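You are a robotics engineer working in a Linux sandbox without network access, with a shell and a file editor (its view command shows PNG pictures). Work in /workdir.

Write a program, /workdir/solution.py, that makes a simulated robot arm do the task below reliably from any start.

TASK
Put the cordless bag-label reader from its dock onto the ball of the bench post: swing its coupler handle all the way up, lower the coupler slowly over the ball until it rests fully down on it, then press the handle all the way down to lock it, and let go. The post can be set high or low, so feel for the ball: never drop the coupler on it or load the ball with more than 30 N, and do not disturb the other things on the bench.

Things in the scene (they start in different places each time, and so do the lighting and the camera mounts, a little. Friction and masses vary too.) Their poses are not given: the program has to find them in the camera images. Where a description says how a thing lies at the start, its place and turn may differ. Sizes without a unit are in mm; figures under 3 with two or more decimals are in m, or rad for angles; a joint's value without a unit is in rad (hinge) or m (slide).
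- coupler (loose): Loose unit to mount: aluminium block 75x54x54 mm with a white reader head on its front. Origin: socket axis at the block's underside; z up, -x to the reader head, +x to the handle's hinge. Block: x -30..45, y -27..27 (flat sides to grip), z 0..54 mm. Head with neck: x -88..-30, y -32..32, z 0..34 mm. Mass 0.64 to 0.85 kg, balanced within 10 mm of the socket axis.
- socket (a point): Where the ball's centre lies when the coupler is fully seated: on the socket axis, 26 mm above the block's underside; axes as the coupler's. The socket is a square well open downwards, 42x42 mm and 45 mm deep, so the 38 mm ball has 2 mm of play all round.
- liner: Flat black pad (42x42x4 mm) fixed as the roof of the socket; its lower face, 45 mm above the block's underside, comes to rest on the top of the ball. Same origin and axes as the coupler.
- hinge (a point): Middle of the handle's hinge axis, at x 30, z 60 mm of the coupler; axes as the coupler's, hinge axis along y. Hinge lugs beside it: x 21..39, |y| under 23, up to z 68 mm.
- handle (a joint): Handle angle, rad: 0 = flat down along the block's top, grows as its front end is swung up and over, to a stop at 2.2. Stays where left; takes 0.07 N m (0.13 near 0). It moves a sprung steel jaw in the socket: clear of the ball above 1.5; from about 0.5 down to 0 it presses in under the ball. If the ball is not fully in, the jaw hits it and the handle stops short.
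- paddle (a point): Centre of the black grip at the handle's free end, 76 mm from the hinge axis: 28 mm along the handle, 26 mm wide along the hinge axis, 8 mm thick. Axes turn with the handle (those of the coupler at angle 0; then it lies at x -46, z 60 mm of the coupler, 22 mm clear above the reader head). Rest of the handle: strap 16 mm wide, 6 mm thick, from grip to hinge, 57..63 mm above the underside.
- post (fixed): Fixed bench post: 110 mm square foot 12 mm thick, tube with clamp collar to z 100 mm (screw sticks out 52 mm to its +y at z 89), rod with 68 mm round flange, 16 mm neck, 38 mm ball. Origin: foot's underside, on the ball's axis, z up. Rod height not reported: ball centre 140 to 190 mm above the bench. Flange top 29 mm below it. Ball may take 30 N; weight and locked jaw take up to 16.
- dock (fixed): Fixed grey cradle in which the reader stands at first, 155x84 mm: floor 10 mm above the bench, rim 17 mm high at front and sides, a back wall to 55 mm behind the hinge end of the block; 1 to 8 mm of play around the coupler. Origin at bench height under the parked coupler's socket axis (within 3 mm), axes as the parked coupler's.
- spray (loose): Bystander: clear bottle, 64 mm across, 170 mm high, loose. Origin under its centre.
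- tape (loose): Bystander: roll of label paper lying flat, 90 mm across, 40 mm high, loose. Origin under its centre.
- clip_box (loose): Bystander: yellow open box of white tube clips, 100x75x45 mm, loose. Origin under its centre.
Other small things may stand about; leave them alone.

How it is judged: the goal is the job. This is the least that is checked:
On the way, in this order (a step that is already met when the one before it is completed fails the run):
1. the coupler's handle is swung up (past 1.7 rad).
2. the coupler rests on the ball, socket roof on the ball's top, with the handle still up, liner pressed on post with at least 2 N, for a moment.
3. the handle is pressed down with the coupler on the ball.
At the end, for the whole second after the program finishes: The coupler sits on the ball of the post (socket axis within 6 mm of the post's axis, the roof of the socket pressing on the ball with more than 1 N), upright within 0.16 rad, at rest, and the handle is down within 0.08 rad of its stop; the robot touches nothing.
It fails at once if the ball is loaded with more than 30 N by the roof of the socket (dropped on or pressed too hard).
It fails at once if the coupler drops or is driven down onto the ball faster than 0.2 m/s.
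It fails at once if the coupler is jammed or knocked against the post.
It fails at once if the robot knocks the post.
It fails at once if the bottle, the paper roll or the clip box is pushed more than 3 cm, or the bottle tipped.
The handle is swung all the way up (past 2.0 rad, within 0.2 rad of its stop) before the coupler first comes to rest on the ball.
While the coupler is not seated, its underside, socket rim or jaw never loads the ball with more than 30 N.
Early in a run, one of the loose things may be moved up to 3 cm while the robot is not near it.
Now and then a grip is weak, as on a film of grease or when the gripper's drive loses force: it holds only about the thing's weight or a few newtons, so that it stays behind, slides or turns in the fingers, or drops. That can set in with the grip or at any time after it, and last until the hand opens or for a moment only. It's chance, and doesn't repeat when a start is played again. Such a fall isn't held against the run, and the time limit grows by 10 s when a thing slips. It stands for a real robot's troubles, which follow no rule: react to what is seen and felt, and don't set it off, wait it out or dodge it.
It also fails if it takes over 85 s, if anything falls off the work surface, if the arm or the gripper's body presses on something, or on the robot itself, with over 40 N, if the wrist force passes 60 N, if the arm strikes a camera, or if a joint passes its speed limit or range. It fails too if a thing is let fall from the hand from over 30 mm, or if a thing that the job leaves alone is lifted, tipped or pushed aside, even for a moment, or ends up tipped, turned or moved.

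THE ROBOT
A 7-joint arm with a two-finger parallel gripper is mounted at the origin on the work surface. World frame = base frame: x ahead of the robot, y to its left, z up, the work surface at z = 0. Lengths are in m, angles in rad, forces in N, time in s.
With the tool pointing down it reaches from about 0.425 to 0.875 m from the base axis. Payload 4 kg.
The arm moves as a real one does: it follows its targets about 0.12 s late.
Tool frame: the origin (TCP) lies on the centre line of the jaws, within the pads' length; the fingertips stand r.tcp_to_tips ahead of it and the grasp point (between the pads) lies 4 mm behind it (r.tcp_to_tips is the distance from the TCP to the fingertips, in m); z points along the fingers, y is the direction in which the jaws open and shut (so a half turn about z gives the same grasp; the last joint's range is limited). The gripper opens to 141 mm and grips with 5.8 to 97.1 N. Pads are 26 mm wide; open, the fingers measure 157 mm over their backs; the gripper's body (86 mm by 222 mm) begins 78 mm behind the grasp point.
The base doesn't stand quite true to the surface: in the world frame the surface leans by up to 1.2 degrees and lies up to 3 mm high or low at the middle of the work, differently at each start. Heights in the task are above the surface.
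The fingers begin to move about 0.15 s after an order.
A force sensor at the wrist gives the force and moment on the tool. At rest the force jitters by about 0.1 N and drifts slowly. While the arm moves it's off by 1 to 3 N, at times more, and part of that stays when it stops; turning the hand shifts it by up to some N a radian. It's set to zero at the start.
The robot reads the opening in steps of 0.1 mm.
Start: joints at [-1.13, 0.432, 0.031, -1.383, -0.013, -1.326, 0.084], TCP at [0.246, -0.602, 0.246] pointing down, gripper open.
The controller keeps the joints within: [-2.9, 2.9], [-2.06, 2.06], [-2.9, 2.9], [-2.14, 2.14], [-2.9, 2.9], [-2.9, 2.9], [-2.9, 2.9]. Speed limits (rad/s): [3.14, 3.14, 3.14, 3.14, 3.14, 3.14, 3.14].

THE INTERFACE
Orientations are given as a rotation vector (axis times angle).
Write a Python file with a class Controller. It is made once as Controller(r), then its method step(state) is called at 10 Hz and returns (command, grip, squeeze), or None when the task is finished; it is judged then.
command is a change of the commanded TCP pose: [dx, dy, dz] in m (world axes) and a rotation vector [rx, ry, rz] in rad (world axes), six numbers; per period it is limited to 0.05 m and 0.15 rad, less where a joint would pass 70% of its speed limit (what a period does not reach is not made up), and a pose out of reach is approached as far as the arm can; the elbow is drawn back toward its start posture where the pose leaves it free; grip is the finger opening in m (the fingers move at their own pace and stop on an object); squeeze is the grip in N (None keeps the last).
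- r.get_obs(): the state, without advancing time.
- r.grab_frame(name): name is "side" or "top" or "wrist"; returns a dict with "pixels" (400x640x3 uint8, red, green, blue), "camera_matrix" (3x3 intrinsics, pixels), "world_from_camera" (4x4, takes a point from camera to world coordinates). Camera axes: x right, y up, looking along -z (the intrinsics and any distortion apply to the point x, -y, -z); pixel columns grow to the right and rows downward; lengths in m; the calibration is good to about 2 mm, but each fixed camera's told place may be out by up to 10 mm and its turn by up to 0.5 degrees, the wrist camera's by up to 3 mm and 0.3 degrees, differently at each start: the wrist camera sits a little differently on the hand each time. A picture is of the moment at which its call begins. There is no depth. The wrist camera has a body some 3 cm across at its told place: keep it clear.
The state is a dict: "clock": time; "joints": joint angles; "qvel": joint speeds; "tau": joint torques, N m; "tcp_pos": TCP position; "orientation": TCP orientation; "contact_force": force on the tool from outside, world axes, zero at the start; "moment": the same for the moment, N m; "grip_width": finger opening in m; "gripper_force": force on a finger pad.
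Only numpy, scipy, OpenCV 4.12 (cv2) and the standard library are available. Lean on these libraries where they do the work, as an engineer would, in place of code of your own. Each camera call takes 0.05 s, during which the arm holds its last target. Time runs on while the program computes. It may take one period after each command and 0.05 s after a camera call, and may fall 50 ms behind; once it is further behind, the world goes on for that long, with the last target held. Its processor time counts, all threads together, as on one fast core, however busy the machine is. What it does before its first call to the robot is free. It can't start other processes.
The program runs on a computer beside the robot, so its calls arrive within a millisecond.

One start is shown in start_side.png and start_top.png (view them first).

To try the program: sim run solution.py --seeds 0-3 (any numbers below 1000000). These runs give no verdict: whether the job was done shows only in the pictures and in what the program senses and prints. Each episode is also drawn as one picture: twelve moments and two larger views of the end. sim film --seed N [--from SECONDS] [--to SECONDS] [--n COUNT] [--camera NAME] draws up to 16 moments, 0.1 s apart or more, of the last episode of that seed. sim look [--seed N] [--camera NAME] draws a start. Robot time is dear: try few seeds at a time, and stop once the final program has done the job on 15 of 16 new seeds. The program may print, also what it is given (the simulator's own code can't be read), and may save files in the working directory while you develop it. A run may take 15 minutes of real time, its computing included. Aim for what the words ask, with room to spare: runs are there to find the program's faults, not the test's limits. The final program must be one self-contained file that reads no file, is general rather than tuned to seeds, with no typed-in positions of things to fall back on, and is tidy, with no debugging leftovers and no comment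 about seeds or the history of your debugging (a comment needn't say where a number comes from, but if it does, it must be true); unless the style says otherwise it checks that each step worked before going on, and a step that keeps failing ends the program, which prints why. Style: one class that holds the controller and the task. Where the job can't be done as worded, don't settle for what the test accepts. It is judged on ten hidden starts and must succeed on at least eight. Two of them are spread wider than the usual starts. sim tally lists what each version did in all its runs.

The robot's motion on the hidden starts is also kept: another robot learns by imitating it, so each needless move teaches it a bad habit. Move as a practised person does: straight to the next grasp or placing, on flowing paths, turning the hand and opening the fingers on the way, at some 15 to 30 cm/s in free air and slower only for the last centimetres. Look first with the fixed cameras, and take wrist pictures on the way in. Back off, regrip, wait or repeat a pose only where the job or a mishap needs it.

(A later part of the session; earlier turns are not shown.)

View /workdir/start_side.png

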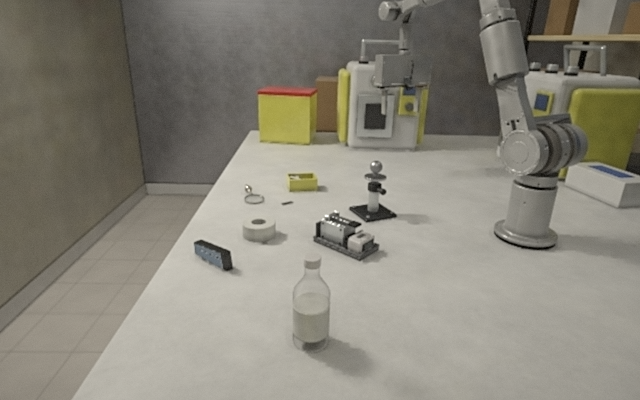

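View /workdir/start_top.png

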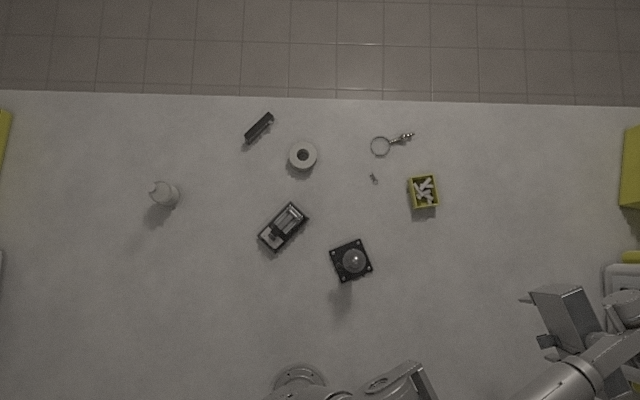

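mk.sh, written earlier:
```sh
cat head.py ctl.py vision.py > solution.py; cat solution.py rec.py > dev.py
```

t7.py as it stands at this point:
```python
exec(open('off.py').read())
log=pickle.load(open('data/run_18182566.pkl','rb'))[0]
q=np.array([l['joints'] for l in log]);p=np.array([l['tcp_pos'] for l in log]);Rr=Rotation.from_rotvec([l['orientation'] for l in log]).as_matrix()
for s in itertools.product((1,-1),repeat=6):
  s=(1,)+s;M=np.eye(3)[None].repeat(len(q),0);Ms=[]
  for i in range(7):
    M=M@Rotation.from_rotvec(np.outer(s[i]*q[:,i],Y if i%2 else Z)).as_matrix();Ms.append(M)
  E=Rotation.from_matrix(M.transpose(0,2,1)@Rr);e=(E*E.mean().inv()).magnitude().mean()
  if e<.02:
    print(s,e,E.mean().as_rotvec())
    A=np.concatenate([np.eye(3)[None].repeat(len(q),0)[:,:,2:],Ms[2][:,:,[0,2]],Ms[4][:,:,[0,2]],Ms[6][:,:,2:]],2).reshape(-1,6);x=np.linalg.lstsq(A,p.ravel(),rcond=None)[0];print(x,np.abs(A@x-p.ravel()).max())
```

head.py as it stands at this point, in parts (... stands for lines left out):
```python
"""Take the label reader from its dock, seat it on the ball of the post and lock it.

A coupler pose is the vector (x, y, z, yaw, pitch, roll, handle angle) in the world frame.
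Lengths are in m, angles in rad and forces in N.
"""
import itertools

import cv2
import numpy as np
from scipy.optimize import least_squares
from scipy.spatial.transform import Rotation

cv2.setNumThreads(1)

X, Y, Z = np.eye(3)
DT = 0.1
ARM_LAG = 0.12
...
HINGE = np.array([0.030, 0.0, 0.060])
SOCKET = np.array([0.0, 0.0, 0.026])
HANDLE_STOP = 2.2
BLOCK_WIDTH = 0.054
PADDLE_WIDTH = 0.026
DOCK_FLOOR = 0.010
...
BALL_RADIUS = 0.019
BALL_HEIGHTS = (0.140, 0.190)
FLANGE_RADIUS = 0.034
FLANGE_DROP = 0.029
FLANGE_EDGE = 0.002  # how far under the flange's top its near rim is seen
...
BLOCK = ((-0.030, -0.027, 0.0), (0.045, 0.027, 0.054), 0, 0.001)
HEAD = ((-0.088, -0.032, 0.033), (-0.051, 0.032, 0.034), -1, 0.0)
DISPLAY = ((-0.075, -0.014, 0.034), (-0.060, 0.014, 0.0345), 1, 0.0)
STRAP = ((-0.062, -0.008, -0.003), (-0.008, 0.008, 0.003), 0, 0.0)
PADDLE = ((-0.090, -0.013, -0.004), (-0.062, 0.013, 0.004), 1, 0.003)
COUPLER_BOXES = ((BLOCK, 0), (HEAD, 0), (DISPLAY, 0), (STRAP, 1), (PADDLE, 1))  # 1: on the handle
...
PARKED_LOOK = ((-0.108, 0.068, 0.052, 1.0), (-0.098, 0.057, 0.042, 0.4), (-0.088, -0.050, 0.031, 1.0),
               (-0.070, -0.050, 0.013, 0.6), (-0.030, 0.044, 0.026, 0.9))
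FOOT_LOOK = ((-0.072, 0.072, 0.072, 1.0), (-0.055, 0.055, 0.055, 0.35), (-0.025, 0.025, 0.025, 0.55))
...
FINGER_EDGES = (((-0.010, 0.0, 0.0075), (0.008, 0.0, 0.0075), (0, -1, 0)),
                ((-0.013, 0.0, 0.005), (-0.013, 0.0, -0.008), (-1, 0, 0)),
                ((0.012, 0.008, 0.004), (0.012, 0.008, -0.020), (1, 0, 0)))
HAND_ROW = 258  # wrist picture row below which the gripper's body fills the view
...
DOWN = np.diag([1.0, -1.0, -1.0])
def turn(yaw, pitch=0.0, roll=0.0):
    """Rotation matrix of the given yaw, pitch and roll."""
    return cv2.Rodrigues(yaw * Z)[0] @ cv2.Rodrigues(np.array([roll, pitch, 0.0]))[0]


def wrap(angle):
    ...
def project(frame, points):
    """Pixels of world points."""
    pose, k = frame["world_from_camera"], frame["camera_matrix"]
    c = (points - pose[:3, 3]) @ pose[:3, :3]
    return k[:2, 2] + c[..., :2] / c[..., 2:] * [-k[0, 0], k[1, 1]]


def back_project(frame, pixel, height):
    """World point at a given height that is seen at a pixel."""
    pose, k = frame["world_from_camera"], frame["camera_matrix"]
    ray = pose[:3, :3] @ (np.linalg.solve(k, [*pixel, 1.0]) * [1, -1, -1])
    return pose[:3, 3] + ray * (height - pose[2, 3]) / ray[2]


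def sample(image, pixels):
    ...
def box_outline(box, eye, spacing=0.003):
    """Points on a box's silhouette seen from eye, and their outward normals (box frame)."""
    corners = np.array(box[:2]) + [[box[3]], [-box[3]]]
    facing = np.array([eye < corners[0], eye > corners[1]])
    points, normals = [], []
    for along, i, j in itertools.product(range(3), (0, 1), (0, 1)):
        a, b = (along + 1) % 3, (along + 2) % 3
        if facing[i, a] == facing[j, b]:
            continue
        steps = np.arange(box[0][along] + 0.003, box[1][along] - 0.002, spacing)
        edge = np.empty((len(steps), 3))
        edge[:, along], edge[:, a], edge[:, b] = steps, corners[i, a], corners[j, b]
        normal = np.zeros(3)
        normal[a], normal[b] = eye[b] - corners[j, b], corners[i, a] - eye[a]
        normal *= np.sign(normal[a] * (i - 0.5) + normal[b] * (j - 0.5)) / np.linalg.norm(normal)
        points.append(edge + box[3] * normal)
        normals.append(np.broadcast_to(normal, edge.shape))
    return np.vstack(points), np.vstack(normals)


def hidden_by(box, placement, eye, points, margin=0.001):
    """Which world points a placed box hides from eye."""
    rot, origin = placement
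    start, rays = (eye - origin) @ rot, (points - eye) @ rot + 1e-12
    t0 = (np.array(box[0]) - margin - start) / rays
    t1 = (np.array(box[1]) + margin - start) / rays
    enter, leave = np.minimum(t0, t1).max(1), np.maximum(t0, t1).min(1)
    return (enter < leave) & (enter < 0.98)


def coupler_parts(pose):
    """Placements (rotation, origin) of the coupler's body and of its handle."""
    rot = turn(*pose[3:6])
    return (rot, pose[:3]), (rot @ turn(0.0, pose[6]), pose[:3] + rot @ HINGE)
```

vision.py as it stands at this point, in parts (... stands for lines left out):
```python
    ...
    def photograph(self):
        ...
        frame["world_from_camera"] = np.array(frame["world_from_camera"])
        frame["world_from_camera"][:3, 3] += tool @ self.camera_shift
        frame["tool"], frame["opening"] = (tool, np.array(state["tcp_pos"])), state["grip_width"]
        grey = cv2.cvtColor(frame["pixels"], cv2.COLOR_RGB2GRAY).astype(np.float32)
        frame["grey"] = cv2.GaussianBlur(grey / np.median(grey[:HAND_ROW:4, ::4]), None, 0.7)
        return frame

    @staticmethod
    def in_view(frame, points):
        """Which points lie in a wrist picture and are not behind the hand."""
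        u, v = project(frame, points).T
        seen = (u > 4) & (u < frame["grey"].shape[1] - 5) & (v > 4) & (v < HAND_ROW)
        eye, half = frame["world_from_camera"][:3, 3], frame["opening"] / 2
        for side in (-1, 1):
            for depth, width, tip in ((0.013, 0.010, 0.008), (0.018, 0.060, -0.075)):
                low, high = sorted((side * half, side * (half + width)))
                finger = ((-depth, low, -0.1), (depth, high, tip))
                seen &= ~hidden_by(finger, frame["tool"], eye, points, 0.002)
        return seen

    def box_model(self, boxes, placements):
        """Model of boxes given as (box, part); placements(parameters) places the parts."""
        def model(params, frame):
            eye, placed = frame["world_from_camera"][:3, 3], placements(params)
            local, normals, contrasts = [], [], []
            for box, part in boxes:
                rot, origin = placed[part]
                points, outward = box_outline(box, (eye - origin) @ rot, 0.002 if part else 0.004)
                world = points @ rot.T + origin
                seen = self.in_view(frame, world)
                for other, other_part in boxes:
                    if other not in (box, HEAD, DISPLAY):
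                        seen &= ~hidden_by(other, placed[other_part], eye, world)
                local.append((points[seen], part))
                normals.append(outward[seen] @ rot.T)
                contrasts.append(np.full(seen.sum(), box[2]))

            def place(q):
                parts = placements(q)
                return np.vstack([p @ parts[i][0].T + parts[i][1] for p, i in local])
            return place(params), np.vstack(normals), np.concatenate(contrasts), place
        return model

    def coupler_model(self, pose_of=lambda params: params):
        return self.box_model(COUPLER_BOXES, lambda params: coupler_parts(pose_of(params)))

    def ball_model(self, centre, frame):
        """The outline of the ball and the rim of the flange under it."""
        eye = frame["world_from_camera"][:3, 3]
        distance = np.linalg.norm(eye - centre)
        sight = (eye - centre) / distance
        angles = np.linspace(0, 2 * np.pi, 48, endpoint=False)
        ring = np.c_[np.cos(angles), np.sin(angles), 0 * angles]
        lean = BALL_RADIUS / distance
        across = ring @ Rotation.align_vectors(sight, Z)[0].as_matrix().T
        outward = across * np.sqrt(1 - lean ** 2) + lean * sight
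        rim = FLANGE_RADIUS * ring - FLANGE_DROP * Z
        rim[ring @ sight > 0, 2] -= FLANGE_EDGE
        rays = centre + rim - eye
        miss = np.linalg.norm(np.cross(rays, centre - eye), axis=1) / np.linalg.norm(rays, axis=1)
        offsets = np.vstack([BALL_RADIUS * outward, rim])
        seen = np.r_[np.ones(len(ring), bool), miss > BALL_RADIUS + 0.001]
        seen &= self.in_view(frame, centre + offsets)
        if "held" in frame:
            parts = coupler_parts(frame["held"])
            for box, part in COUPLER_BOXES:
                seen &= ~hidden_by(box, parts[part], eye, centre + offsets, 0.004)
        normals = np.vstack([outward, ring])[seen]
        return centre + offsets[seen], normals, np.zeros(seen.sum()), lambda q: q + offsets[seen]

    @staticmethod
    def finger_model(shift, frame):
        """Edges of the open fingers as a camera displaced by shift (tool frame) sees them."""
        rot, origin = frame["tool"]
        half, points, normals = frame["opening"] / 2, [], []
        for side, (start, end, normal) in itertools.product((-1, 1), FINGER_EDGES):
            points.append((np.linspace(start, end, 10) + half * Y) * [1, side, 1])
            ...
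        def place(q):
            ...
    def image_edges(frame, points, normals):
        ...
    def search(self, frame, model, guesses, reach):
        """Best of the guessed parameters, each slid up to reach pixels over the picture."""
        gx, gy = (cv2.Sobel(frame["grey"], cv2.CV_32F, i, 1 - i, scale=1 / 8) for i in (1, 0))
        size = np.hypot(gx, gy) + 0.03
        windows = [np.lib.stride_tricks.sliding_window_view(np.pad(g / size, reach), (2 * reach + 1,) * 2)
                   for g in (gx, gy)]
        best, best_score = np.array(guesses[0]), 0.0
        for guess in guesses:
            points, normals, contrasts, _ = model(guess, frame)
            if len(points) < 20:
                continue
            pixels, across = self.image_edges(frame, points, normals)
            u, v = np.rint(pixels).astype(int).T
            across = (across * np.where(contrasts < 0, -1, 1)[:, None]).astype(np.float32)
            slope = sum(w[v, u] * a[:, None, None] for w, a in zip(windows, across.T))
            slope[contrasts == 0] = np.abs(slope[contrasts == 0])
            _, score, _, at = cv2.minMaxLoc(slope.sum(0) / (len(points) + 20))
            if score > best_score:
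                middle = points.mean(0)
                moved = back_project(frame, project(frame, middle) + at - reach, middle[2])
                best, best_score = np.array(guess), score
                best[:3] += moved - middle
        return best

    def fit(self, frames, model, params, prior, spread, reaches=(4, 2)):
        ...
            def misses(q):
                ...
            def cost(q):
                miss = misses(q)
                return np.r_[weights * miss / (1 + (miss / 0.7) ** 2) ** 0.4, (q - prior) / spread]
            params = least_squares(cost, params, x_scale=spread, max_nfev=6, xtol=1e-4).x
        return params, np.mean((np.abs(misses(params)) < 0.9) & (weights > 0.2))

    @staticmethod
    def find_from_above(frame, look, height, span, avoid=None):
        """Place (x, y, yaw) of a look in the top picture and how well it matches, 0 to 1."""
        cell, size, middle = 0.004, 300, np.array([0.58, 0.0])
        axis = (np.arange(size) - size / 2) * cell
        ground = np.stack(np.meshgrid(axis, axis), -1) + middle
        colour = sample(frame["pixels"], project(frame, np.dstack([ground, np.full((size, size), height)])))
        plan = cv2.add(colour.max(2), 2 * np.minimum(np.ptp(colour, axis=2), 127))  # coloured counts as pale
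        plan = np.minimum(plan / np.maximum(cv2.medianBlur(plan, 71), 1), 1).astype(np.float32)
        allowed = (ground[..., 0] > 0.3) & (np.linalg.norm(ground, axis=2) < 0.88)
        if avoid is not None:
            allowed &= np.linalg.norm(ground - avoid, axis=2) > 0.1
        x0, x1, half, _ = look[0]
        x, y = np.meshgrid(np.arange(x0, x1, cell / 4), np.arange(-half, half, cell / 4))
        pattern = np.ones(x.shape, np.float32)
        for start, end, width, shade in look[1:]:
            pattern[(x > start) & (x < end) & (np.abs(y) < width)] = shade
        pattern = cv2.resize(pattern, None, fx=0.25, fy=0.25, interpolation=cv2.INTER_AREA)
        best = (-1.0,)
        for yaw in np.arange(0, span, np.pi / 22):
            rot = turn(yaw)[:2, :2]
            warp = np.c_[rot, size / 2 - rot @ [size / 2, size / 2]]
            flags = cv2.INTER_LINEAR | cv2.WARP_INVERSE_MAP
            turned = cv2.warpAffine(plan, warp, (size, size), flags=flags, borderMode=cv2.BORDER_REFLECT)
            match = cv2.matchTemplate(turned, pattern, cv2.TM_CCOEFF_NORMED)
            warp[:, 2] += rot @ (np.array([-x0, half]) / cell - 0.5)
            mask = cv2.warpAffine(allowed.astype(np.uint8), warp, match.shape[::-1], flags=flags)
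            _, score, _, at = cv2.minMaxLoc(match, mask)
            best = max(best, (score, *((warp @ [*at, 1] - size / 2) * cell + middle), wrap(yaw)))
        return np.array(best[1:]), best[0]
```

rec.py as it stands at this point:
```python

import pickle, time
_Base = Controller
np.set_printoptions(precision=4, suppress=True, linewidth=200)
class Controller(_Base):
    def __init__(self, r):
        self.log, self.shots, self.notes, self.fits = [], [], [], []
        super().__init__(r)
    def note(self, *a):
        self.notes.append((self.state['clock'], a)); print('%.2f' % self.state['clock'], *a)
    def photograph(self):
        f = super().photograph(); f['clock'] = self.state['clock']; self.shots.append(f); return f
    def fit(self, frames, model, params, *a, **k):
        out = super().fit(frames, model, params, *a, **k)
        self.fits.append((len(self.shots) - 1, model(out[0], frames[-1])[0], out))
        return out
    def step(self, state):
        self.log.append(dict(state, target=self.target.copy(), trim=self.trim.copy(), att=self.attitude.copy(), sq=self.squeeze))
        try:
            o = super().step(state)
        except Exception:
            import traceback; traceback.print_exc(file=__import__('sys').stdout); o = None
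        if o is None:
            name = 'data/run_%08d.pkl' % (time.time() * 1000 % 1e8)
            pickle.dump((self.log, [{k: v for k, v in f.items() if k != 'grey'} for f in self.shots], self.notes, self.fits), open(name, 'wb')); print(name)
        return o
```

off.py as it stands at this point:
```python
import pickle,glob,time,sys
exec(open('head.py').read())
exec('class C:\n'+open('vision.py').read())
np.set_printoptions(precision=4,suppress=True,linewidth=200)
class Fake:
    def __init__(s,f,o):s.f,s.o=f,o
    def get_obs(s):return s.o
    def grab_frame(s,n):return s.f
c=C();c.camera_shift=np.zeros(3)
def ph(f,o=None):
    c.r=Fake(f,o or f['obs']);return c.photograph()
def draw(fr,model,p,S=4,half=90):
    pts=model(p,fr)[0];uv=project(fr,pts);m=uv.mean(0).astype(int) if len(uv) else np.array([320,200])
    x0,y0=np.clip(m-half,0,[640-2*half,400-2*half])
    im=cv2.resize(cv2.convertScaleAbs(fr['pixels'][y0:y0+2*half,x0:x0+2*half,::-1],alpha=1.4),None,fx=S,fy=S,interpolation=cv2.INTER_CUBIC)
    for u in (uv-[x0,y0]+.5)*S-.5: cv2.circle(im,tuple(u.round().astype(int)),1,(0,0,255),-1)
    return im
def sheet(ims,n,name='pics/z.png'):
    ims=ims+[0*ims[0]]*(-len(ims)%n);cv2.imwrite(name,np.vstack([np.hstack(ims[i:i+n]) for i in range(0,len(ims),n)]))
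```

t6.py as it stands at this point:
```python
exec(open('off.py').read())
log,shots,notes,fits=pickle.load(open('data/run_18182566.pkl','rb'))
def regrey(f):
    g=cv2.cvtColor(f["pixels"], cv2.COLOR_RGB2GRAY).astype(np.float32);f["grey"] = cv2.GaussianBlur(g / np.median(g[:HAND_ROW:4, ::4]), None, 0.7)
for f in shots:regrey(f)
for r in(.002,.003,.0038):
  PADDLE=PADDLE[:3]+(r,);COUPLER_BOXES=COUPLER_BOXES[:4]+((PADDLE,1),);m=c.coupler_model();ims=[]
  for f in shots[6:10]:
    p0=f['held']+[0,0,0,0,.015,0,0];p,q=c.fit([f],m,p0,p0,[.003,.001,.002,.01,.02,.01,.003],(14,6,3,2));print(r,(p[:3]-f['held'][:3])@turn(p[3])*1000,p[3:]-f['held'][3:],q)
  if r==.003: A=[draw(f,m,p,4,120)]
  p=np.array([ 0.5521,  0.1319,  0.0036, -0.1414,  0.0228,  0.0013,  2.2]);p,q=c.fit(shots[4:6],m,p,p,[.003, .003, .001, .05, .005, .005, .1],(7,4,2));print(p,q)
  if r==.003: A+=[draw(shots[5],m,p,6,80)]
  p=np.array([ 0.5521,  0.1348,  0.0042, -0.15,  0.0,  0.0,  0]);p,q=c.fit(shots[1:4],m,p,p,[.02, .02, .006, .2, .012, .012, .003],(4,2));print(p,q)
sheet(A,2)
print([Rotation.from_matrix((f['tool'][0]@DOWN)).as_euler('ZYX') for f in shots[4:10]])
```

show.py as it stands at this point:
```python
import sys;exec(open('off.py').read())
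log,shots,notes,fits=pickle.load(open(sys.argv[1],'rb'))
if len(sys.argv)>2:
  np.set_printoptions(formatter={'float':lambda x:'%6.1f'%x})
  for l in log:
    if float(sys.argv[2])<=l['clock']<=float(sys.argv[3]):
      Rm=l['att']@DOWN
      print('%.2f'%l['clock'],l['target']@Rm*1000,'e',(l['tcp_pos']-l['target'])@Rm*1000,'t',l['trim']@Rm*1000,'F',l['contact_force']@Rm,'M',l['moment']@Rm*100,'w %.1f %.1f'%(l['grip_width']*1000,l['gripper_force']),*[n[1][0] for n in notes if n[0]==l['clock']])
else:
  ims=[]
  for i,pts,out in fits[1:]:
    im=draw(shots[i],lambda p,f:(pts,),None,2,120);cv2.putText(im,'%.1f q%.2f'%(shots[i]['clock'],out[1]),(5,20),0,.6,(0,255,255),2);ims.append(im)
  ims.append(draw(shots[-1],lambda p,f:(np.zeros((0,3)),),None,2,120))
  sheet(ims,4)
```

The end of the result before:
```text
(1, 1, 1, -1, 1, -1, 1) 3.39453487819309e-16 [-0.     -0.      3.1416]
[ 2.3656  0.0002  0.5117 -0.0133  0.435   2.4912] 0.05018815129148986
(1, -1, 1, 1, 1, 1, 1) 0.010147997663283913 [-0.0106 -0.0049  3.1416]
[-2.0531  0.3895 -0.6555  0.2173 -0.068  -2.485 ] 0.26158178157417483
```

```bash
cd /workdir; cat > t7.py <<'E'
exec(open('off.py').read())
log=pickle.load(open('data/run_18182566.pkl','rb'))[0]
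q=np.array([l['joints'] for l in log]);p=np.array([l['tcp_pos'] for l in log])
s=(1,1,1,-1,1,-1,1);M=np.eye(3)[None].repeat(len(q),0);Ms=[M]
for i in range(7):
    M=M@Rotation.from_rotvec(np.outer(s[i]*q[:,i],Y if i%2 else Z)).as_matrix();Ms.append(M)
A=np.concatenate([Ms[0][:,:,2:],Ms[1][:,:,:2],Ms[3],Ms[5],Ms[7]],2);A=A.reshape(-1,A.shape[2]);x=np.linalg.lstsq(A,p.ravel(),rcond=None)[0];print(x,np.abs(A@x-p.ravel()).max())
print(q.min(0),q.max(0))
E
python3 t7.py
```

```text
[ 0.2428 -0.      0.0725  0.     -0.0677  0.5132  0.     -0.0526  0.4439  0.      0.      0.3538] 1.4432899320127035e-15
[-1.1333 -0.0332 -0.0921 -1.977  -0.1273 -1.4201 -0.0673] [ 0.3305  0.5321  0.4047 -1.1855  0.0344 -0.7914  0.638 ]
```

```bash
cd /workdir; cat > head.py <<'E'
"""Take the label reader from its dock, seat it on the ball of the post and lock it.

The top camera finds the dock and the post. Wrist pictures taken on the move give the fine poses,
by fitting the edges of the known shapes. The ball and the handle's stop are found by feel.

A coupler pose is the vector (x, y, z, yaw, pitch, roll, handle angle), with x, y, z its socket
point. Lengths are in m, angles in rad and forces in N.
"""
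import itertools

import cv2
import numpy as np
from scipy.optimize import least_squares
from scipy.spatial.transform import Rotation

cv2.setNumThreads(1)

X, Y, Z = np.eye(3)
DT = 0.1
ATTEMPTS = 5

# Robot.
ARM_LAG = 0.12
DOWN = np.diag([1.0, -1.0, -1.0])  # tool frame in the upright "hand" frame; the camera is on +x
SHOULDER = np.array([0.0, 0.0, 0.243])
WRIST_TO_TCP = 0.354
WRIST_RANGE = (0.48, 0.93)  # distances from the shoulder that leave the elbow some travel
BODY = np.array([[-0.043, -0.111, 0.082], [0.043, 0.111, 0.300]])  # gripper's body, hand frame
PAD_HALF_WIDTH = 0.013
HAND_ROW = 258  # wrist picture row below which the gripper's body fills the view
CRUISE_HEIGHT = 0.26  # TCP height at which the fingers and a held coupler clear the highest post

# Outline of the finger on the tool's +y side, from its pad: (start, end, outward direction).
FINGER_EDGES = (((-0.010, 0.0, 0.0075), (0.008, 0.0, 0.0075), (0, -1, 0)),
                ((-0.013, 0.0, 0.005), (-0.013, 0.0, -0.008), (-1, 0, 0)),
                ((0.012, 0.008, 0.004), (0.012, 0.008, -0.020), (1, 0, 0)))

# Coupler, in its own frame.
SOCKET = np.array([0.0, 0.0, 0.026])
HINGE = np.array([0.030, 0.0, 0.060])
HANDLE_STOP = 2.2
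HANDLE_UP = 2.08
SEATED_TILT = 0.1  # how far the coupler tips on the ball before it meets the flange
BLOCK_WIDTH = 0.054
PADDLE_WIDTH = 0.026
DOCK_FLOOR = 0.010

# Boxes as (low corner, high corner, contrast, edge radius, part). Contrast is 1 for darker than
# the surroundings, -1 for brighter and 0 for either. Part 1 is the handle, measured from the hinge.
BLOCK = ((-0.030, -0.027, 0.0), (0.045, 0.027, 0.054), 0, 0.001, 0)
HEAD = ((-0.088, -0.032, 0.033), (-0.051, 0.032, 0.034), -1, 0.0, 0)
DISPLAY = ((-0.075, -0.014, 0.034), (-0.060, 0.014, 0.0345), 1, 0.0, 0)
STRAP = ((-0.062, -0.008, -0.003), (-0.008, 0.008, 0.003), 0, 0.0, 1)
PADDLE = ((-0.090, -0.013, -0.004), (-0.062, 0.013, 0.004), 1, 0.0025, 1)
COUPLER = (BLOCK, HEAD, DISPLAY, STRAP, PADDLE)

# Post.
BALL_RADIUS = 0.019
BALL_HEIGHTS = (0.140, 0.190)
FLANGE_RADIUS = 0.034
FLANGE_DROP = 0.029
FLANGE_EDGE = 0.002  # how far under the flange's top its near rim is seen

# Looks from above, as patches (x from, x to, half width, shade) painted in order.
PARKED_LOOK = ((-0.108, 0.068, 0.052, 1.0), (-0.098, 0.057, 0.042, 0.4), (-0.088, -0.050, 0.031, 1.0),
               (-0.070, -0.050, 0.013, 0.6), (-0.030, 0.044, 0.026, 0.9))
FOOT_LOOK = ((-0.072, 0.072, 0.072, 1.0), (-0.055, 0.055, 0.055, 0.35), (-0.025, 0.025, 0.025, 0.55))

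# How far a coupler pose may be expected to differ from its prediction.
FIRST_SIGHT = (0.02, 0.02, 0.006, 0.2, 0.012, 0.012, 0.003)
AFTER_SWING = (0.003, 0.002, 0.001, 0.04, 0.004, 0.004, 0.03)
IN_HAND = (0.003, 0.0005, 0.003, 0.005, 0.02, 0.005, 0.004)
SLIPPED = (0.01, 0.0005, 0.015, 0.005, 0.3, 0.005, 0.02)
ON_BALL = (0.0015, 0.0015, 0.001, 0.15, 0.1, 0.1, 0.02)
FALLEN = (0.03, 0.03, 0.006, 0.3, 0.05, 0.05, 0.3)
GOOD_FIT = 0.5  # least share of a model's edges that a picture must confirm


def turn(yaw, pitch=0.0, roll=0.0):
    """Rotation matrix of the given yaw, pitch and roll."""
    return cv2.Rodrigues(yaw * Z)[0] @ cv2.Rodrigues(pitch * Y)[0] @ cv2.Rodrigues(roll * X)[0]


def wrap(angle):
    return (angle + np.pi) % (2 * np.pi) - np.pi


def placed(pose, rot, origin):
    """A coupler pose given in the frame (rot, origin), as seen from outside that frame."""
    angles = Rotation.from_matrix(rot @ turn(*pose[3:6])).as_euler("ZYX")
    return np.r_[origin + rot @ pose[:3], angles, pose[6]]


def coupler_parts(pose):
    """Placements (rotation, origin) of the coupler's body and of its handle."""
    rot = turn(*pose[3:6])
    origin = pose[:3] - rot @ SOCKET
    return (rot, origin), (rot @ cv2.Rodrigues(pose[6] * Y)[0], origin + rot @ HINGE)


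def on_handle(pose, angle, radius, height=0.0):
    """Point of the handle at a radius from the hinge, with the handle at an angle."""
    rot, hinge = coupler_parts(np.r_[pose[:6], angle])[1]
    return hinge + rot @ [-radius, 0.0, height]


def rounded(corners, radius):
    """Polyline through the corners with the inner ones rounded off, and its running length."""
    path, t = [corners[:1]], np.linspace(0, 1, 12)[:, None]
    for i in range(1, len(corners) - 1):
        legs = corners[[i - 1, i + 1]] - corners[i]
        shares = [[0.8 if i == 1 else 0.5], [0.8 if i == len(corners) - 2 else 0.5]]
        start, end = legs * np.minimum(shares, radius / (np.linalg.norm(legs, axis=1, keepdims=True) + 1e-9))
        path.append(corners[i] + (1 - t) ** 2 * start + t ** 2 * end)
    path = np.vstack(path + [corners[-1:]])
    return path, np.r_[0, np.cumsum(np.linalg.norm(np.diff(path, axis=0), axis=1))]


def project(frame, points):
    """Pixels of world points."""
    pose, k = frame["world_from_camera"], frame["camera_matrix"]
    c = (points - pose[:3, 3]) @ pose[:3, :3]
    return k[:2, 2] + c[..., :2] / c[..., 2:] * [-k[0, 0], k[1, 1]]


def back_project(frame, pixel, height):
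    """World point at a given height that is seen at a pixel."""
    pose, k = frame["world_from_camera"], frame["camera_matrix"]
    ray = pose[:3, :3] @ (np.linalg.solve(k, [*pixel, 1.0]) * [1, -1, -1])
    return pose[:3, 3] + ray * (height - pose[2, 3]) / ray[2]


def sample(image, pixels):
    return cv2.remap(image, pixels.astype(np.float32), None, cv2.INTER_LINEAR,
                     borderMode=cv2.BORDER_REPLICATE)


def box_outline(box, eye):
    """Points on a box's silhouette seen from eye, and their outward normals (box frame)."""
    low, high, _, radius, _ = box
    corners = np.array([low, high]) + [[radius], [-radius]]
    facing = np.array([eye < corners[0], eye > corners[1]])
    points, normals = [np.zeros((0, 3))], [np.zeros((0, 3))]
    for along, i, j in itertools.product(range(3), (0, 1), (0, 1)):
        a, b = (along + 1) % 3, (along + 2) % 3
        if facing[i, a] == facing[j, b]:
            continue
        steps = np.arange(low[along] + 0.003, high[along] - 0.002, 0.0015 if box is PADDLE else 0.004)
        edge = np.empty((len(steps), 3))
        edge[:, along], edge[:, a], edge[:, b] = steps, corners[i, a], corners[j, b]
        normal = np.zeros(3)
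        normal[a], normal[b] = eye[b] - corners[j, b], corners[i, a] - eye[a]
        normal *= np.sign(normal[a] * (i - 0.5) + normal[b] * (j - 0.5)) / np.linalg.norm(normal)
        points.append(edge + radius * normal)
        normals.append(np.broadcast_to(normal, edge.shape))
    return np.vstack(points), np.vstack(normals)


def hidden_by(box, placement, eye, points, margin=0.001):
    """Which world points a placed box hides from eye."""
    rot, origin = placement
    start, rays = (eye - origin) @ rot, (points - eye) @ rot + 1e-12
    t0 = (np.array(box[0]) - margin - start) / rays
    t1 = (np.array(box[1]) + margin - start) / rays
    enter, leave = np.minimum(t0, t1).max(1), np.maximum(t0, t1).min(1)
    return (enter < leave) & (enter < 0.98)


E
cat > ctl.py <<'E'
class Controller:
    """The task is a generator that yields one command a period.

    Its steps return None when they worked, or else what went wrong.
    """

    def __init__(self, r):
        self.r = r
        self.state = r.get_obs()
        self.target = self.tcp  # where the TCP is meant to be
        self.attitude = self.hand  # how the hand is meant to be turned
        self.trim = np.zeros(3)  # added to the target to cancel the arm's standing error
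        self.sent = self.target
        self.trail = [(self.state["clock"], self.target)]
        self.opening, self.squeeze = self.state["grip_width"], 20.0
        self.forces = [self.force]
        self.camera_shift = np.zeros(3)
        self.pose = None  # the coupler in the world
        self.held = None  # the coupler in the hand frame
        self.ball = None
        self.ball_views = []
        self.bench = 0.0
        self.seated = False
        self.script = self.task()

    def step(self, state):
        self.state = state
        self.forces.append(self.force)
        return next(self.script, None)

    def note(self, *a):
        pass

    @property
    def tcp(self):
        return np.array(self.state["tcp_pos"])

    @property
    def hand(self):
        return Rotation.from_rotvec(self.state["orientation"]).as_matrix() @ DOWN

    @property
    def force(self):
        return np.array(self.state["contact_force"])

    def steady_force(self):
        return np.median(self.forces[-3:], axis=0)

    def holds(self, width):
        return abs(self.state["grip_width"] - width) < 0.004

    # ---------------------------------------------------------------- the task

    def task(self):
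        trouble = self.survey()
        for attempt in range(0 if trouble else ATTEMPTS):
            if attempt:
                print(f"Trying again: {trouble}.")
                trouble = yield from self.find_again()
                if trouble:
                    break
            trouble = yield from self.work()
            if not trouble:
                print("The reader is locked on the ball.")
                return
        print(f"Stopped: {trouble}.")

    def work(self):
        """Do what is left of the job."""
        steps = [self.lock]
        if not self.seated:
            steps = [self.pick, self.carry, self.seat] + steps
            if self.pose[6] < HANDLE_UP:
                steps = [self.raise_handle] + steps
        for step in steps:
            self.note(step.__name__)
            trouble = yield from step()
            if trouble:
                return trouble
        return None

    def survey(self):
        """Find the dock and the post from above, and the wrist camera's place on the hand."""
        top = self.r.grab_frame("top")
        pairs = itertools.product(self.find_from_above(top, PARKED_LOOK, 0.045, 2 * np.pi),
                                  self.find_from_above(top, FOOT_LOOK, 0.012, np.pi / 2))
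        dock, post = max((pair for pair in pairs if np.linalg.norm(pair[0][:2] - pair[1][:2]) > 0.1),
                         key=lambda pair: pair[0][3] + pair[1][3], default=np.zeros((2, 4)))
        if min(dock[3], post[3]) < 0.35:
            return "the dock and the post are not both in the top picture"
        self.pose = np.r_[dock[:2], DOCK_FLOOR + SOCKET[2], dock[2], 0, 0, 0]
        self.ball = np.r_[post[:2], np.mean(BALL_HEIGHTS)]
        shift, share = self.fit([self.photograph()], self.finger_model, np.zeros(3), np.zeros(3),
                                [0.003] * 3, (8, 4, 2))
        if share > GOOD_FIT:
            self.camera_shift = shift
        self.note('survey', dock, post, shift, share)
        return None

    def raise_handle(self):
        """Pinch the paddle lightly, so that it pivots between the pads, and swing it to its stop."""
        views, expected, angle = [], self.pose, self.pose[6]
        lean = 0.0

        def pinch(at):
            return on_handle(self.pose, at, 0.079) - 0.005 * Z

        def choose_lean():
            nonlocal lean
            lean = min(np.arange(-0.6, 0.41, 0.05), key=lambda pitch: abs(pitch) + sum(
                self.hindrance(pinch(at), turn(self.pose[3], pitch)) for at in (angle, 0.5, HANDLE_STOP)))

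        def watch(left):
            if left < 0.05:
                self.opening = PADDLE_WIDTH + 0.02
            if len(views) < 3 and left < (0.19, 0.14, 0.08)[len(views)]:
                views.append(self.photograph())
                if len(views) == 1:
                    guesses = [expected + [0, 0, 0, yaw, 0, 0, 0] for yaw in np.linspace(-0.15, 0.15, 7)]
                    self.pose = self.search(views[0], self.coupler_model, guesses, 24)
                self.pose, share = self.fit(views, self.coupler_model, self.pose, expected, FIRST_SIGHT)
                self.note('fit', self.pose, share)
                if len(views) > 1 and share < GOOD_FIT:
                    return "the coupler is not where it was expected"
            return None

        choose_lean()
        self.opening = 0.06
        trouble = yield from self.reach_down(lambda: (pinch(angle), turn(self.pose[3], lean)), watch)
        if trouble:
            return trouble
        if self.bench is None:
            self.bench = self.pose[2] - SOCKET[2] - DOCK_FLOOR
        if not (yield from self.grip(PADDLE_WIDTH, 5.8)):
            return "the fingers missed the paddle"
        self.note('swing')
        idle = self.steady_force()
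        for done in np.linspace(0, 1, round(6 + 8 * (HANDLE_STOP - angle)))[1:]:
            self.pose[6] = angle + (HANDLE_STOP - angle) * done ** 2 * (3 - 2 * done)
            yield self.command(pinch(self.pose[6]), trim=0)
            if not self.holds(PADDLE_WIDTH):
                return "the paddle slipped out of the fingers"
            if np.linalg.norm(self.force - idle) > (4.5 if done > 0.85 else 10.0):
                break
        yield from self.let_go()
        return None

    def pick(self):
        """Grip the block by its sides, checking on the way that the handle is up."""
        views, expected = [], np.r_[self.pose[:6], HANDLE_STOP]

        def grasp(choice):
            back, up, lean = choice
            return self.pose[:3] + turn(self.pose[3]) @ [-back, 0, up], turn(self.pose[3], lean)

        def watch(left):
            if len(views) < 2 and left < (0.09, 0.05)[len(views)]:
                views.append(self.photograph())
                self.pose, share = self.track(views, self.pose, expected, AFTER_SWING)
                self.note('fit', self.pose, share)
                if len(views) > 1 and (share < GOOD_FIT or self.pose[6] < HANDLE_UP):
                    return "the handle is not seen fully up"
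            return None

        choices = itertools.product((0.0, 0.008, 0.016), (0.0, 0.008, 0.016), np.arange(-0.8, 0.16, 0.05))
        choice = min(choices, key=lambda c: 15 * (c[0] + c[1]) + abs(c[2]) + self.hindrance(*grasp(c)))
        if self.hindrance(*grasp(choice)) > 10:
            return "there is no room for the hand beside the coupler"
        self.opening = BLOCK_WIDTH + 0.022
        trouble = yield from self.reach_down(lambda: grasp(choice), watch)
        if trouble:
            return trouble
        if not (yield from self.grip(BLOCK_WIDTH, 70.0)):
            return "the fingers missed the block"
        self.held = placed(self.pose, self.hand.T, -self.tcp @ self.hand)
        self.held[[1, 3, 5, 6]] = 0, 0, 0, HANDLE_STOP  # the pads square and centre it
        return None

    def carry(self):
        """Lift the coupler and bring it level just over the ball, finding the ball on the way."""
        start, unloaded = self.target, self.steady_force()
        course = self.ball[:2] - start[:2]
        bearing = np.arctan2(course[1], course[0])
        # Travelling sideways keeps the ball in view beside the coupler.
        side = np.sign(wrap(np.arctan2(self.ball[1], self.ball[0]) - bearing)) or 1.0
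        yaw = bearing + side * np.clip(side * wrap(self.pose[3] - bearing), 1.0, 1.45)
        lift_checked, last_gap = False, np.inf

        def route():
            attitude = turn(yaw, -self.held[4] * lift_checked + (not lift_checked) * -self.held[4])
            goal = self.ball + (SOCKET[2] + BALL_RADIUS + 0.005) * Z - attitude @ self.held[:3]
            height = goal[2] + (0.02 if self.ball_views else 0.045)
            return [np.r_[start[:2], height], np.r_[goal[:2], height], goal], attitude

        def watch(_):
            nonlocal lift_checked, last_gap
            if not self.holds(BLOCK_WIDTH):
                return "the coupler slipped out of the fingers"
            if not lift_checked:
                lift_checked = self.tcp[2] > start[2] + 0.02
                if lift_checked:
                    before = self.held
                    seen = self.check_hold(self.photograph())
                    if not seen or self.held[2] < before[2] - 0.006 or abs(self.held[4] - before[4]) > 0.1:
                        return "the coupler slid in the fingers as it was lifted"
                return None
            offset = (self.ball - self.tcp) @ self.hand
            gap, depth = np.linalg.norm(offset[:2]), 0.188 - offset[2]
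            in_sight = abs(offset[1]) < 0.7 * depth and abs(offset[0] - 0.066) < 0.36 * depth
            if in_sight and 0.07 < gap < min(0.21, last_gap - 0.04):
                last_gap = gap
                self.look_at_ball()
            if np.linalg.norm(self.ball[:2] - self.tcp[:2]) < 0.07 and not self.ball_views:
                return "the ball was not seen"
            return None

        trouble = yield from self.travel(route, watch, radius=0.15, turning=(0.1, 0.6))
        if trouble and self.holds(BLOCK_WIDTH):
            yield from self.put_back(start, unloaded)
        return trouble

    def put_back(self, place, unloaded):
        """Lower the coupler to where it was taken from, until it is carried there."""
        def watch(left):
            return left < 0.05 and self.force[2] > unloaded[2] - 1.0 or not self.holds(BLOCK_WIDTH)

        self.note('put_back')
        yield from self.reach_down(lambda: (place, self.pick_attitude), watch, arrival=0.01)
        self.held = None

    def seat(self):
        """Lower the socket over the ball, giving way sideways, until the ball bears the weight."""
        for _ in range(3):
            if not self.check_hold(self.photograph()):
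                return "the coupler is not seen in the fingers"
            hanging = self.steady_force()
            give, touched, stalled = np.zeros(3), False, 0
            while stalled < 8:
                if not self.holds(BLOCK_WIDTH):
                    return "the coupler slipped out of the fingers over the ball"
                offset = self.ball - self.attitude @ self.held[:3] - self.target
                left, load = -offset[2], self.force - hanging
                if left < -0.012 or load[2] > 4.5 and left < 0.008:
                    break
                stalled += load[2] > 4.5
                sideways = np.linalg.norm(load[:2])
                if sideways > 1.2:
                    touched = True
                    give[:2] += 0.0003 * min(sideways - 0.8, 5.0) * load[:2] / sideways
                move = offset + give
                move[2] = -DT * np.clip(1.5 * (left - 0.003), 0.006, 0.02) * np.clip(1.2 - load[2] / 5, -1, 1)
                yield self.command(self.target + np.clip(move, -0.003, 0.003), trim=not touched and left > 0.008)
            seen = self.check_hold(self.photograph())
            miss = self.pose[:3] - self.ball
            self.note('touch', miss, load, give)
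            if seen and load[2] > 2 and np.linalg.norm(miss) < 0.009:
                self.ball, self.seated, self.held = self.pose[:3].copy(), True, None
                yield from self.let_go()
                return None
            attitude = turn(self.pose[3], -self.held[4])
            above = self.ball + (SOCKET[2] + BALL_RADIUS + 0.005) * Z - attitude @ self.held[:3]
            yield from self.travel(lambda: ([np.r_[self.target[:2], above[2]], above], attitude), speed=0.06)
        return "the socket does not go down over the ball"

    def lock(self):
        """Reach past the paddle, shut the fingers behind it, and push it over and down to its stop."""
        views, expected, start = [], self.pose, self.target
        angle = self.pose[6]

        def push(pose, at, attitude):
            """TCP with which the shut fingers touch the paddle."""
            forward, up = attitude[:, 0], attitude[:, 2]
            touch = on_handle(pose, at, np.interp(at, (0.0, 1.5), (0.088, 0.070)), 0.004)
            touch += forward * max(0.0, (on_handle(pose, at, 0.089, 0.004) - touch) @ forward)
            return touch + PAD_HALF_WIDTH * forward + self.r.tcp_to_tips * up

        def route():
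            attitude = turn(self.pose[3], lean)
            goal = push(self.pose, angle + 0.17, attitude)
            return [np.r_[start[:2] + 0.15 * (goal - start)[:2], max(start[2], goal[2] - 0.01)], goal], attitude

        def watch(left):
            if left < 0.012 or angle < 1.5:
                self.opening = 0.003
            elif left < 0.06:
                self.opening = PADDLE_WIDTH + 0.026
            if len(views) < 2 and left < (0.13, 0.09)[len(views)]:
                views.append(self.photograph())
                self.pose, share = self.track(views, self.pose, expected, ON_BALL, reach=34)
                self.note('fit', self.pose - expected, share)
                if len(views) > 1 and share < GOOD_FIT:
                    return "the coupler is not seen on the ball"
            return None

        lean = min(np.arange(-0.4, 0.21, 0.05), key=lambda pitch: abs(pitch) + sum(
            self.strain(push(self.pose, at, turn(self.pose[3], pitch)), turn(self.pose[3], pitch))
            for at in (0.0, angle + 0.2)))
        trouble = yield from self.travel(route, watch, speed=0.2)
        if trouble:
            return trouble
        for _ in range(10):
            if self.state["grip_width"] < 0.016:
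                break
            yield self.command()
        else:
            return "the fingers did not shut behind the paddle"
        self.note('push')
        idle, resting, tipped = self.steady_force(), self.pose, self.pose.copy()
        tipped[4:6] = -SEATED_TILT, 0.0
        at, rate = angle + 0.17, 0.0
        while at > -0.15 and np.linalg.norm(self.force - idle) < 8.0:
            rate = min(rate + 0.3, 1.3, 0.07 + 2.2 * max(at - 0.04, 0.0))
            at -= rate * DT
            self.pose = resting + (tipped - resting) * np.clip(angle - at, 0, 1)
            yield self.command(push(self.pose, at, self.attitude), trim=0)
        load = self.force - idle
        yield self.command(trim=0)
        self.note('pressed', at, load, self.force - idle, (self.tcp - self.ball) @ self.attitude)
        self.opening = 0.05
        clear = self.target + 0.06 * Z
        yield from self.travel(lambda: ([clear], self.attitude), arrival=0.05, guard=np.inf)
        self.pose[6] = 0.0
        self.pose, share = self.fit([self.photograph()], self.coupler_model, self.pose, self.pose,
                                    (*ON_BALL[:6], 0.1), (8, 4, 2))
        self.note('end', self.pose - np.r_[self.ball, 0, 0, 0, 0], share)
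        return None

    def find_again(self):
        self.note('find_again')
        yield self.command()
        return "no recovery"

    # ---------------------------------------------------------------- moving

    def command(self, target=None, attitude=None, trim=1.0):
        """One period's command; trim is 0 in contact, where the arm's error must not be made up."""
        target = self.target if target is None else np.array(target)
        attitude = self.attitude if attitude is None else attitude
        times, places = zip(*self.trail[-8:])
        due = np.array([np.interp(self.state["clock"] - ARM_LAG, times, axis) for axis in np.transpose(places)])
        speed = np.linalg.norm(self.target - due) / ARM_LAG
        self.trim = np.clip(self.trim + trim * 0.25 * (due - self.tcp) / (1 + (speed / 0.08) ** 2), -0.007, 0.007)
        now = self.r.get_obs()["clock"]
        self.trail += [(now, self.target), (now + 0.999 * DT, target)]
        change = np.r_[target + self.trim - self.sent, Rotation.from_matrix(attitude @ self.attitude.T).as_rotvec()]
        self.target, self.sent, self.attitude = target, target + self.trim, attitude
        return change, self.opening, self.squeeze

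    def travel(self, route, watch=None, speed=0.28, arrival=0.02, radius=0.1, turning=(0.0, 0.7), guard=20.0):
        """Follow a rounded path, turning the hand over the given part of it.

        route() gives the path's corners and the final attitude, which may change on the way.
        watch(distance left) is called each period and ends the move by returning something.
        """
        corners, first, idle = np.array([self.target, *route()[0]]), self.attitude, self.steady_force()
        done, pace, rest = 0.0, 0.0, np.zeros(3)
        while done < 1 or np.linalg.norm(rest) > 0.01:
            latest, last = route()
            corners[1:] += 0.5 * (np.array(latest) - corners[1:])
            path, along = rounded(corners, radius)
            length = max(along[-1], 1e-6)
            pace = min(speed, pace + 0.6 * DT, arrival + 2.5 * (1 - done) * length)
            done = min(1.0, done + pace * DT / length)
            share = np.interp(done, turning, (0, 1))
            swing = Rotation.from_matrix(last @ first.T).as_rotvec() * share ** 2 * (3 - 2 * share)
            rest = Rotation.from_matrix(cv2.Rodrigues(swing)[0] @ first @ self.attitude.T).as_rotvec()
            twist = rest * min(1.0, 0.12 / (np.linalg.norm(rest) + 1e-9))
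            rest -= twist
            yield self.command([np.interp(done * length, along, axis) for axis in path.T],
                               cv2.Rodrigues(twist)[0] @ self.attitude)
            trouble = watch and watch((1 - done) * length)
            if trouble:
                return trouble
            if np.linalg.norm(self.force - idle) > guard:
                return "the hand met something on its way"
        return None

    def reach_down(self, aim, watch, arrival=0.02):
        """Go over to the place and attitude that aim() gives, and down to it."""
        far = np.linalg.norm((aim()[0] - self.target)[:2]) > 0.15
        height = max(self.target[2], CRUISE_HEIGHT * far)

        def route():
            goal, attitude = aim()
            return [np.r_[goal[:2], max(height, goal[2])], goal], attitude
        return (yield from self.travel(route, watch, arrival=arrival, radius=0.12))

    def grip(self, width, squeeze):
        """Shut the fingers; returns whether they hold something of that width."""
        self.opening, self.squeeze = 0.0, squeeze
        for period in range(12):
            before = self.state["grip_width"]
            yield self.command(trim=before > width + 0.012)
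            if period > 1 and before - self.state["grip_width"] < 0.005 and self.state["grip_width"] < width + 0.004:
                break
        self.pick_attitude = self.attitude
        return self.holds(width)

    def let_go(self):
        before, self.opening = self.state["grip_width"], BLOCK_WIDTH + 0.022
        for _ in range(10):
            if self.state["grip_width"] > min(before + 0.002, self.opening - 0.002):
                break
            yield self.command(trim=0)

    @staticmethod
    def strain(tcp, attitude):
        """Cost of a hand pose that is too near or too far for the arm, 1 per mm."""
        reach = np.linalg.norm(tcp + WRIST_TO_TCP * attitude[:, 2] - SHOULDER)
        return 1000 * max(0.0, WRIST_RANGE[0] - reach, reach - WRIST_RANGE[1])

    def hindrance(self, tcp, attitude):
        return self.strain(tcp, attitude)

E
python3 - <<'E'
v=open('vision.py').read()
a=v.index("    def box_model");b=v.index("    def ball_model")
v=v[:a]+'''    def coupler_model(self, pose, frame, boxes=COUPLER):
        eye, parts = frame["world_from_camera"][:3, 3], coupler_parts(pose)
        points, normals, kinds = [], [], []
        for box in boxes:
            rot, origin = parts[box[4]]
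            outline, outward = box_outline(box, (eye - origin) @ rot)
            points.append(outline)
            normals.append(outward @ rot.T)
            kinds += [COUPLER.index(box)] * len(outline)
        points, normals, kinds = np.vstack(points), np.vstack(normals), np.array(kinds, int)
        contrasts, moving = np.array([(box[2], box[4]) for box in COUPLER])[kinds].T

        def place(q):
            body, handle = (points @ rot.T + origin for rot, origin in coupler_parts(q))
            return np.where(moving[:, None], handle, body)
        world = place(pose)
        seen = self.in_view(frame, world)
        for box in (BLOCK, STRAP, PADDLE):
            seen &= (kinds == COUPLER.index(box)) | ~hidden_by(box, parts[box[4]], eye, world)
        return world[seen], normals[seen], contrasts[seen], lambda q: place(q)[seen]

    def handle_model(self, pose, frame):
        return self.coupler_model(pose, frame, (STRAP, PADDLE))

'''+v[b:]
v=v.replace('''            for box, part in COUPLER_BOXES:
                seen &= ~hidden_by(box, parts[part], eye''','''            for box in COUPLER:
                seen &= ~hidden_by(box, parts[box[4]], eye''')
v=v.replace('''    @staticmethod
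    def in_view(''','''    def track(self, frames, pose, expected, spread, reach=20):
        """Coupler pose near the expected one, led by the black paddle in the newest picture."""
        pose = self.search(frames[-1], self.handle_model, [pose], reach)
        pose, _ = self.fit(frames[-1:], self.handle_model, pose, expected, spread, (5,))
        return self.fit(frames, self.coupler_model, pose, expected, spread)

    def check_hold(self, frame):
        """Measure how the coupler sits in the fingers; returns whether it was seen there."""
        rot, origin = frame["tool"][0] @ DOWN, frame["tool"][1]
        to_hand = np.r_[np.c_[rot.T, -origin @ rot], [[0, 0, 0, 1]]]
        view = dict(frame, world_from_camera=to_hand @ frame["world_from_camera"], tool=(DOWN, np.zeros(3)))
        held, share = self.track([view], self.held, self.held, IN_HAND)
        if share < 0.7:
            guesses = [self.held + [0, 0, -drop, 0, pitch, 0, 0]
                       for drop in (0.0, 0.012, 0.024) for pitch in np.linspace(-0.25, 0.5, 7)]
            guess = self.search(view, self.coupler_model, guesses, 16)
            slipped = self.track([view], guess, self.held, SLIPPED)
            held, share = max((held, share), slipped, key=lambda result: result[1])
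        self.note('held', held, share)
        if share > GOOD_FIT:
            self.held = held
        self.pose = placed(self.held, rot, origin)
        return share > GOOD_FIT

    def look_at_ball(self):
        """Add a picture, taken with the coupler in hand, to the fix on the ball."""
        frame, ball = self.photograph(), self.ball
        self.check_hold(frame)
        frame["held"] = self.pose
        if not self.ball_views:
            heights = np.linspace(BALL_HEIGHTS[0] - 0.007, BALL_HEIGHTS[1] + 0.007, 9)
            ball = self.search(frame, self.ball_model, [np.r_[ball[:2], height] for height in heights], 28)
        views = self.ball_views[-3:] + [frame]
        ball, share = self.fit(views, self.ball_model, ball, ball, [0.01] * 3)
        self.note('ball', ball, share)
        if share > GOOD_FIT:
            self.ball, self.ball_views = ball, views

    @staticmethod
    def in_view(''')
a=v.index("    def find_from_above")
w=v[a:]
w=w.replace('span, avoid=None):','span):').replace('"""Place (x, y, yaw) of a look in the top picture and how well it matches, 0 to 1."""','"""The two best places for a look in the top picture, as (x, y, yaw, match)."""')
w=w.replace('''        if avoid is not None:
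            allowed &= np.linalg.norm(ground - avoid, axis=2) > 0.1
''','').replace("best = (-1.0,)","found = []")
w=w[:w.index("            _, score, _, at")]+'''            for _ in range(2):
                _, score, _, at = cv2.minMaxLoc(match, mask)
                found.append(np.r_[(warp @ [*at, 1] - size / 2) * cell + middle, wrap(yaw), score])
                cv2.circle(mask, at, round(0.1 / cell), 0, -1)
        found.sort(key=lambda place: -place[3])
        return [found[0], next(place for place in found if np.linalg.norm((place - found[0])[:2]) > 0.09)]
'''
open('vision.py','w').write(v[:a]+w)
E
sed -i 's/self.bench = 0.0/self.bench = None/' ctl.py
python3 - <<'E'
s=open('/workdir/rec.py').read()
s=s.replace("self.fits.append((len(self.shots) - 1, model(out[0], frames[-1])[0], out))","if model != self.handle_model: self.fits.append((len(self.shots) - 1, project(frames[-1], model(out[0], frames[-1])[0]), out))")
open('/workdir/rec.py','w').write(s)
s=open('/workdir/off.py').read()
s=s.replace("pts=model(p,fr)[0];uv=project(fr,pts);","uv=p if model is None else project(fr,model(p,fr)[0]);").replace("c=C();","c=C();c.note=print;")
s+='''
def regrey(f):
    g=cv2.cvtColor(f["pixels"], cv2.COLOR_RGB2GRAY).astype(np.float32);f["grey"] = cv2.GaussianBlur(g / np.median(g[:HAND_ROW:4, ::4]), None, 0.7);return f
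'''
open('/workdir/off.py','w').write(s)
s=open('/workdir/show.py').read()
s=s.replace("lambda p,f:(pts,),None","None,pts").replace("lambda p,f:(np.zeros((0,3)),),None","None,np.zeros((0,2))").replace("Rm=l['att']@DOWN","Rm=l['att']").replace("sheet(ims,4)","sheet([cv2.resize(i,(360,360),interpolation=cv2.INTER_AREA) for i in ims],5)").replace(",'M',l['moment']@Rm*100","")
open('/workdir/show.py','w').write(s)
E
sh mk.sh; sim run dev.py --seeds 1-2
```

```text
seed 1: ran (23.12 s, 0.12 s of it while the program computed)
  peaks (forces smoothed over 0.04 s; joint_speed as a share of its limit): {'wrist_N': 9.68, 'joint_speed': 0.2}
  printed:
    0.00 survey [ 0.5456  0.1403 -0.1428  0.6907] [ 0.5953 -0.1501  0.9996  0.8512] [0.001  0.0017 0.0006] 0.95
    0.00 raise_handle
    3.12 fit [ 0.5528  0.1353  0.0307 -0.1489  0.0164 -0.0031 -0.0001] 0.6521739130434783
    3.37 fit [ 0.5526  0.1348  0.0313 -0.1511  0.0242 -0.0038 -0.0004] 0.7331786542923434
    3.62 fit [ 0.5528  0.1344  0.0313 -0.1539  0.0185 -0.0042 -0.0006] 0.7069243156199678
    4.87 swing
    7.37 pick
    7.77 fit [ 0.5558  0.1316  0.0311 -0.1634  0.0188 -0.0049  2.1945] 0.7611940298507462
    8.02 fit [ 0.5563  0.1315  0.0323 -0.1615  0.0182 -0.0051  2.1972] 0.7586206896551724
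    9.27 carry
    9.67 held [ 0.0014 -0.0002  0.0005  0.0019  0.0206 -0.0035  2.1993] 0.8188405797101449
    10.62 held [ 0.0015 -0.0002  0.0005  0.0016  0.0214 -0.0037  2.1987] 0.8695652173913043
    10.62 ball [ 0.6066 -0.1652  0.1769] 0.7529411764705882
    10.87 held [ 0.0017 -0.0002  0.0004  0.0015  0.0188 -0.0048  2.198 ] 0.855072463768116
    10.87 ball [ 0.6065 -0.1641  0.1784] 0.7674418604651163
    11.12 held [ 0.0016 -0.0002  0.0004  0.0006  0.0203 -0.0041  2.1974] 0.8405797101449275
    11.12 ball [ 0.6064 -0.1641  0.1783] 0.728448275862069
    11.97 seat
    11.97 held [ 0.0015 -0.      0.0005  0.0001  0.0223 -0.0036  2.1967] 0.7971014492753623
    16.42 held [ 0.0014  0.0001  0.0005 -0.0005  0.0228 -0.0021  2.196 ] 0.7898550724637681
    16.42 touch [ 0.0003  0.     -0.0028] [-1.1286  1.1559  5.8845] [0. 0. 0.]
    16.67 lock
    16.97 fit [-0.0011 -0.0003 -0.0006  0.0012  0.1091  0.005  -0.0005] 0.8344370860927153
    17.22 fit [-0.0016  0.     -0.0002 -0.0259  0.1044 -0.0174  0.0143] 0.7892976588628763
    18.37 push
    21.17 pressed 0.040549177728688206 [-0.1567  0.4478  8.0323] [-0.2918  0.429   9.8623] [-0.049  -0.0003  0.0459]
    21.77 end [ 0.0017  0.0003  0.0006 -0.1829 -0.1901  0.0202  0.0272] 0.565
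    The reader is locked on the ball.
    data/run_18709328.pkl
seed 2: ran (22.2 s, 0.1 s of it while the program computed)
  peaks (forces smoothed over 0.04 s; joint_speed as a share of its limit): {'wrist_N': 9.97, 'joint_speed': 0.22}
  printed:
    0.00 survey [ 0.4996 -0.0672 -0.1428  0.7506] [0.6149 0.1986 0.9996 0.7628] [ 0.0019 -0.0009 -0.0003] 0.95
    0.00 raise_handle
    2.30 fit [ 0.4942 -0.0644  0.0282 -0.1492 -0.0022  0.0019 -0.0005] 0.7878787878787878
    2.55 fit [ 0.4942 -0.0651  0.0296 -0.1519 -0.0063  0.011  -0.0002] 0.7079439252336449
    2.80 fit [ 0.4946 -0.0659  0.032  -0.1562 -0.0178  0.0128 -0.0001] 0.7121951219512195
    4.15 swing
    6.65 pick
    7.05 fit [ 0.4958 -0.0663  0.0312 -0.1586 -0.0174  0.0128  2.192 ] 0.8015267175572519
    7.30 fit [ 0.4963 -0.0664  0.0317 -0.1576 -0.0185  0.0126  2.1948] 0.7535211267605634
    8.55 carry
    8.95 held [ 0.001   0.     -0.0008 -0.0028 -0.007   0.0092  2.2005] 0.9029850746268657
    9.90 held [-0.0001  0.0001 -0.0002 -0.0035  0.0085  0.0104  2.2003] 0.7744360902255639
    9.90 ball [0.6088 0.2056 0.1676] 0.8470588235294118
    10.15 held [ 0.0005  0.0002 -0.0005 -0.0027  0.0018  0.0114  2.1998] 0.8721804511278195
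    10.15 ball [0.6085 0.2015 0.1727] 0.7325581395348837
    10.30 held [ 0.0006  0.0002 -0.0008 -0.0025  0.0004  0.0123  2.1994] 0.849624060150376
    10.30 ball [0.6084 0.2004 0.1741] 0.7803030303030303
    11.25 seat
    11.25 held [ 0.0006  0.0001 -0.0007 -0.0023  0.0011  0.0114  2.1993] 0.8646616541353384
    15.40 held [ 0.0009  0.     -0.0009 -0.0006 -0.0039  0.0114  2.199 ] 0.8872180451127819
    15.40 touch [ 0.0006 -0.0002 -0.0017] [-0.8299 -0.4928  4.6199] [ 0.     -0.0001  0.    ]
    15.65 lock
    15.95 fit [-0.0021 -0.0004  0.0006  0.0031  0.1156  0.0031 -0.0116] 0.8859060402684564
    16.20 fit [-0.0021 -0.0006  0.0007  0.0085  0.1167  0.0066 -0.0158] 0.8787878787878788
    17.35 push
    20.25 pressed 0.03358006536811177 [-0.2343 -0.7309  8.7143] [-0.2867 -0.6649 10.3054] [-0.0496 -0.0014  0.0457]
    20.85 end [ 0.0021 -0.0001  0.0005 -0.1441 -0.148   0.0406  0.0468] 0.6896551724137931
    The reader is locked on the ball.
    data/run_18715231.pkl
seed 1 drawn, picture: /workdir/pics/film_31_1.png
seed 2 drawn, picture: /workdir/pics/film_31_2.png
2 run
```

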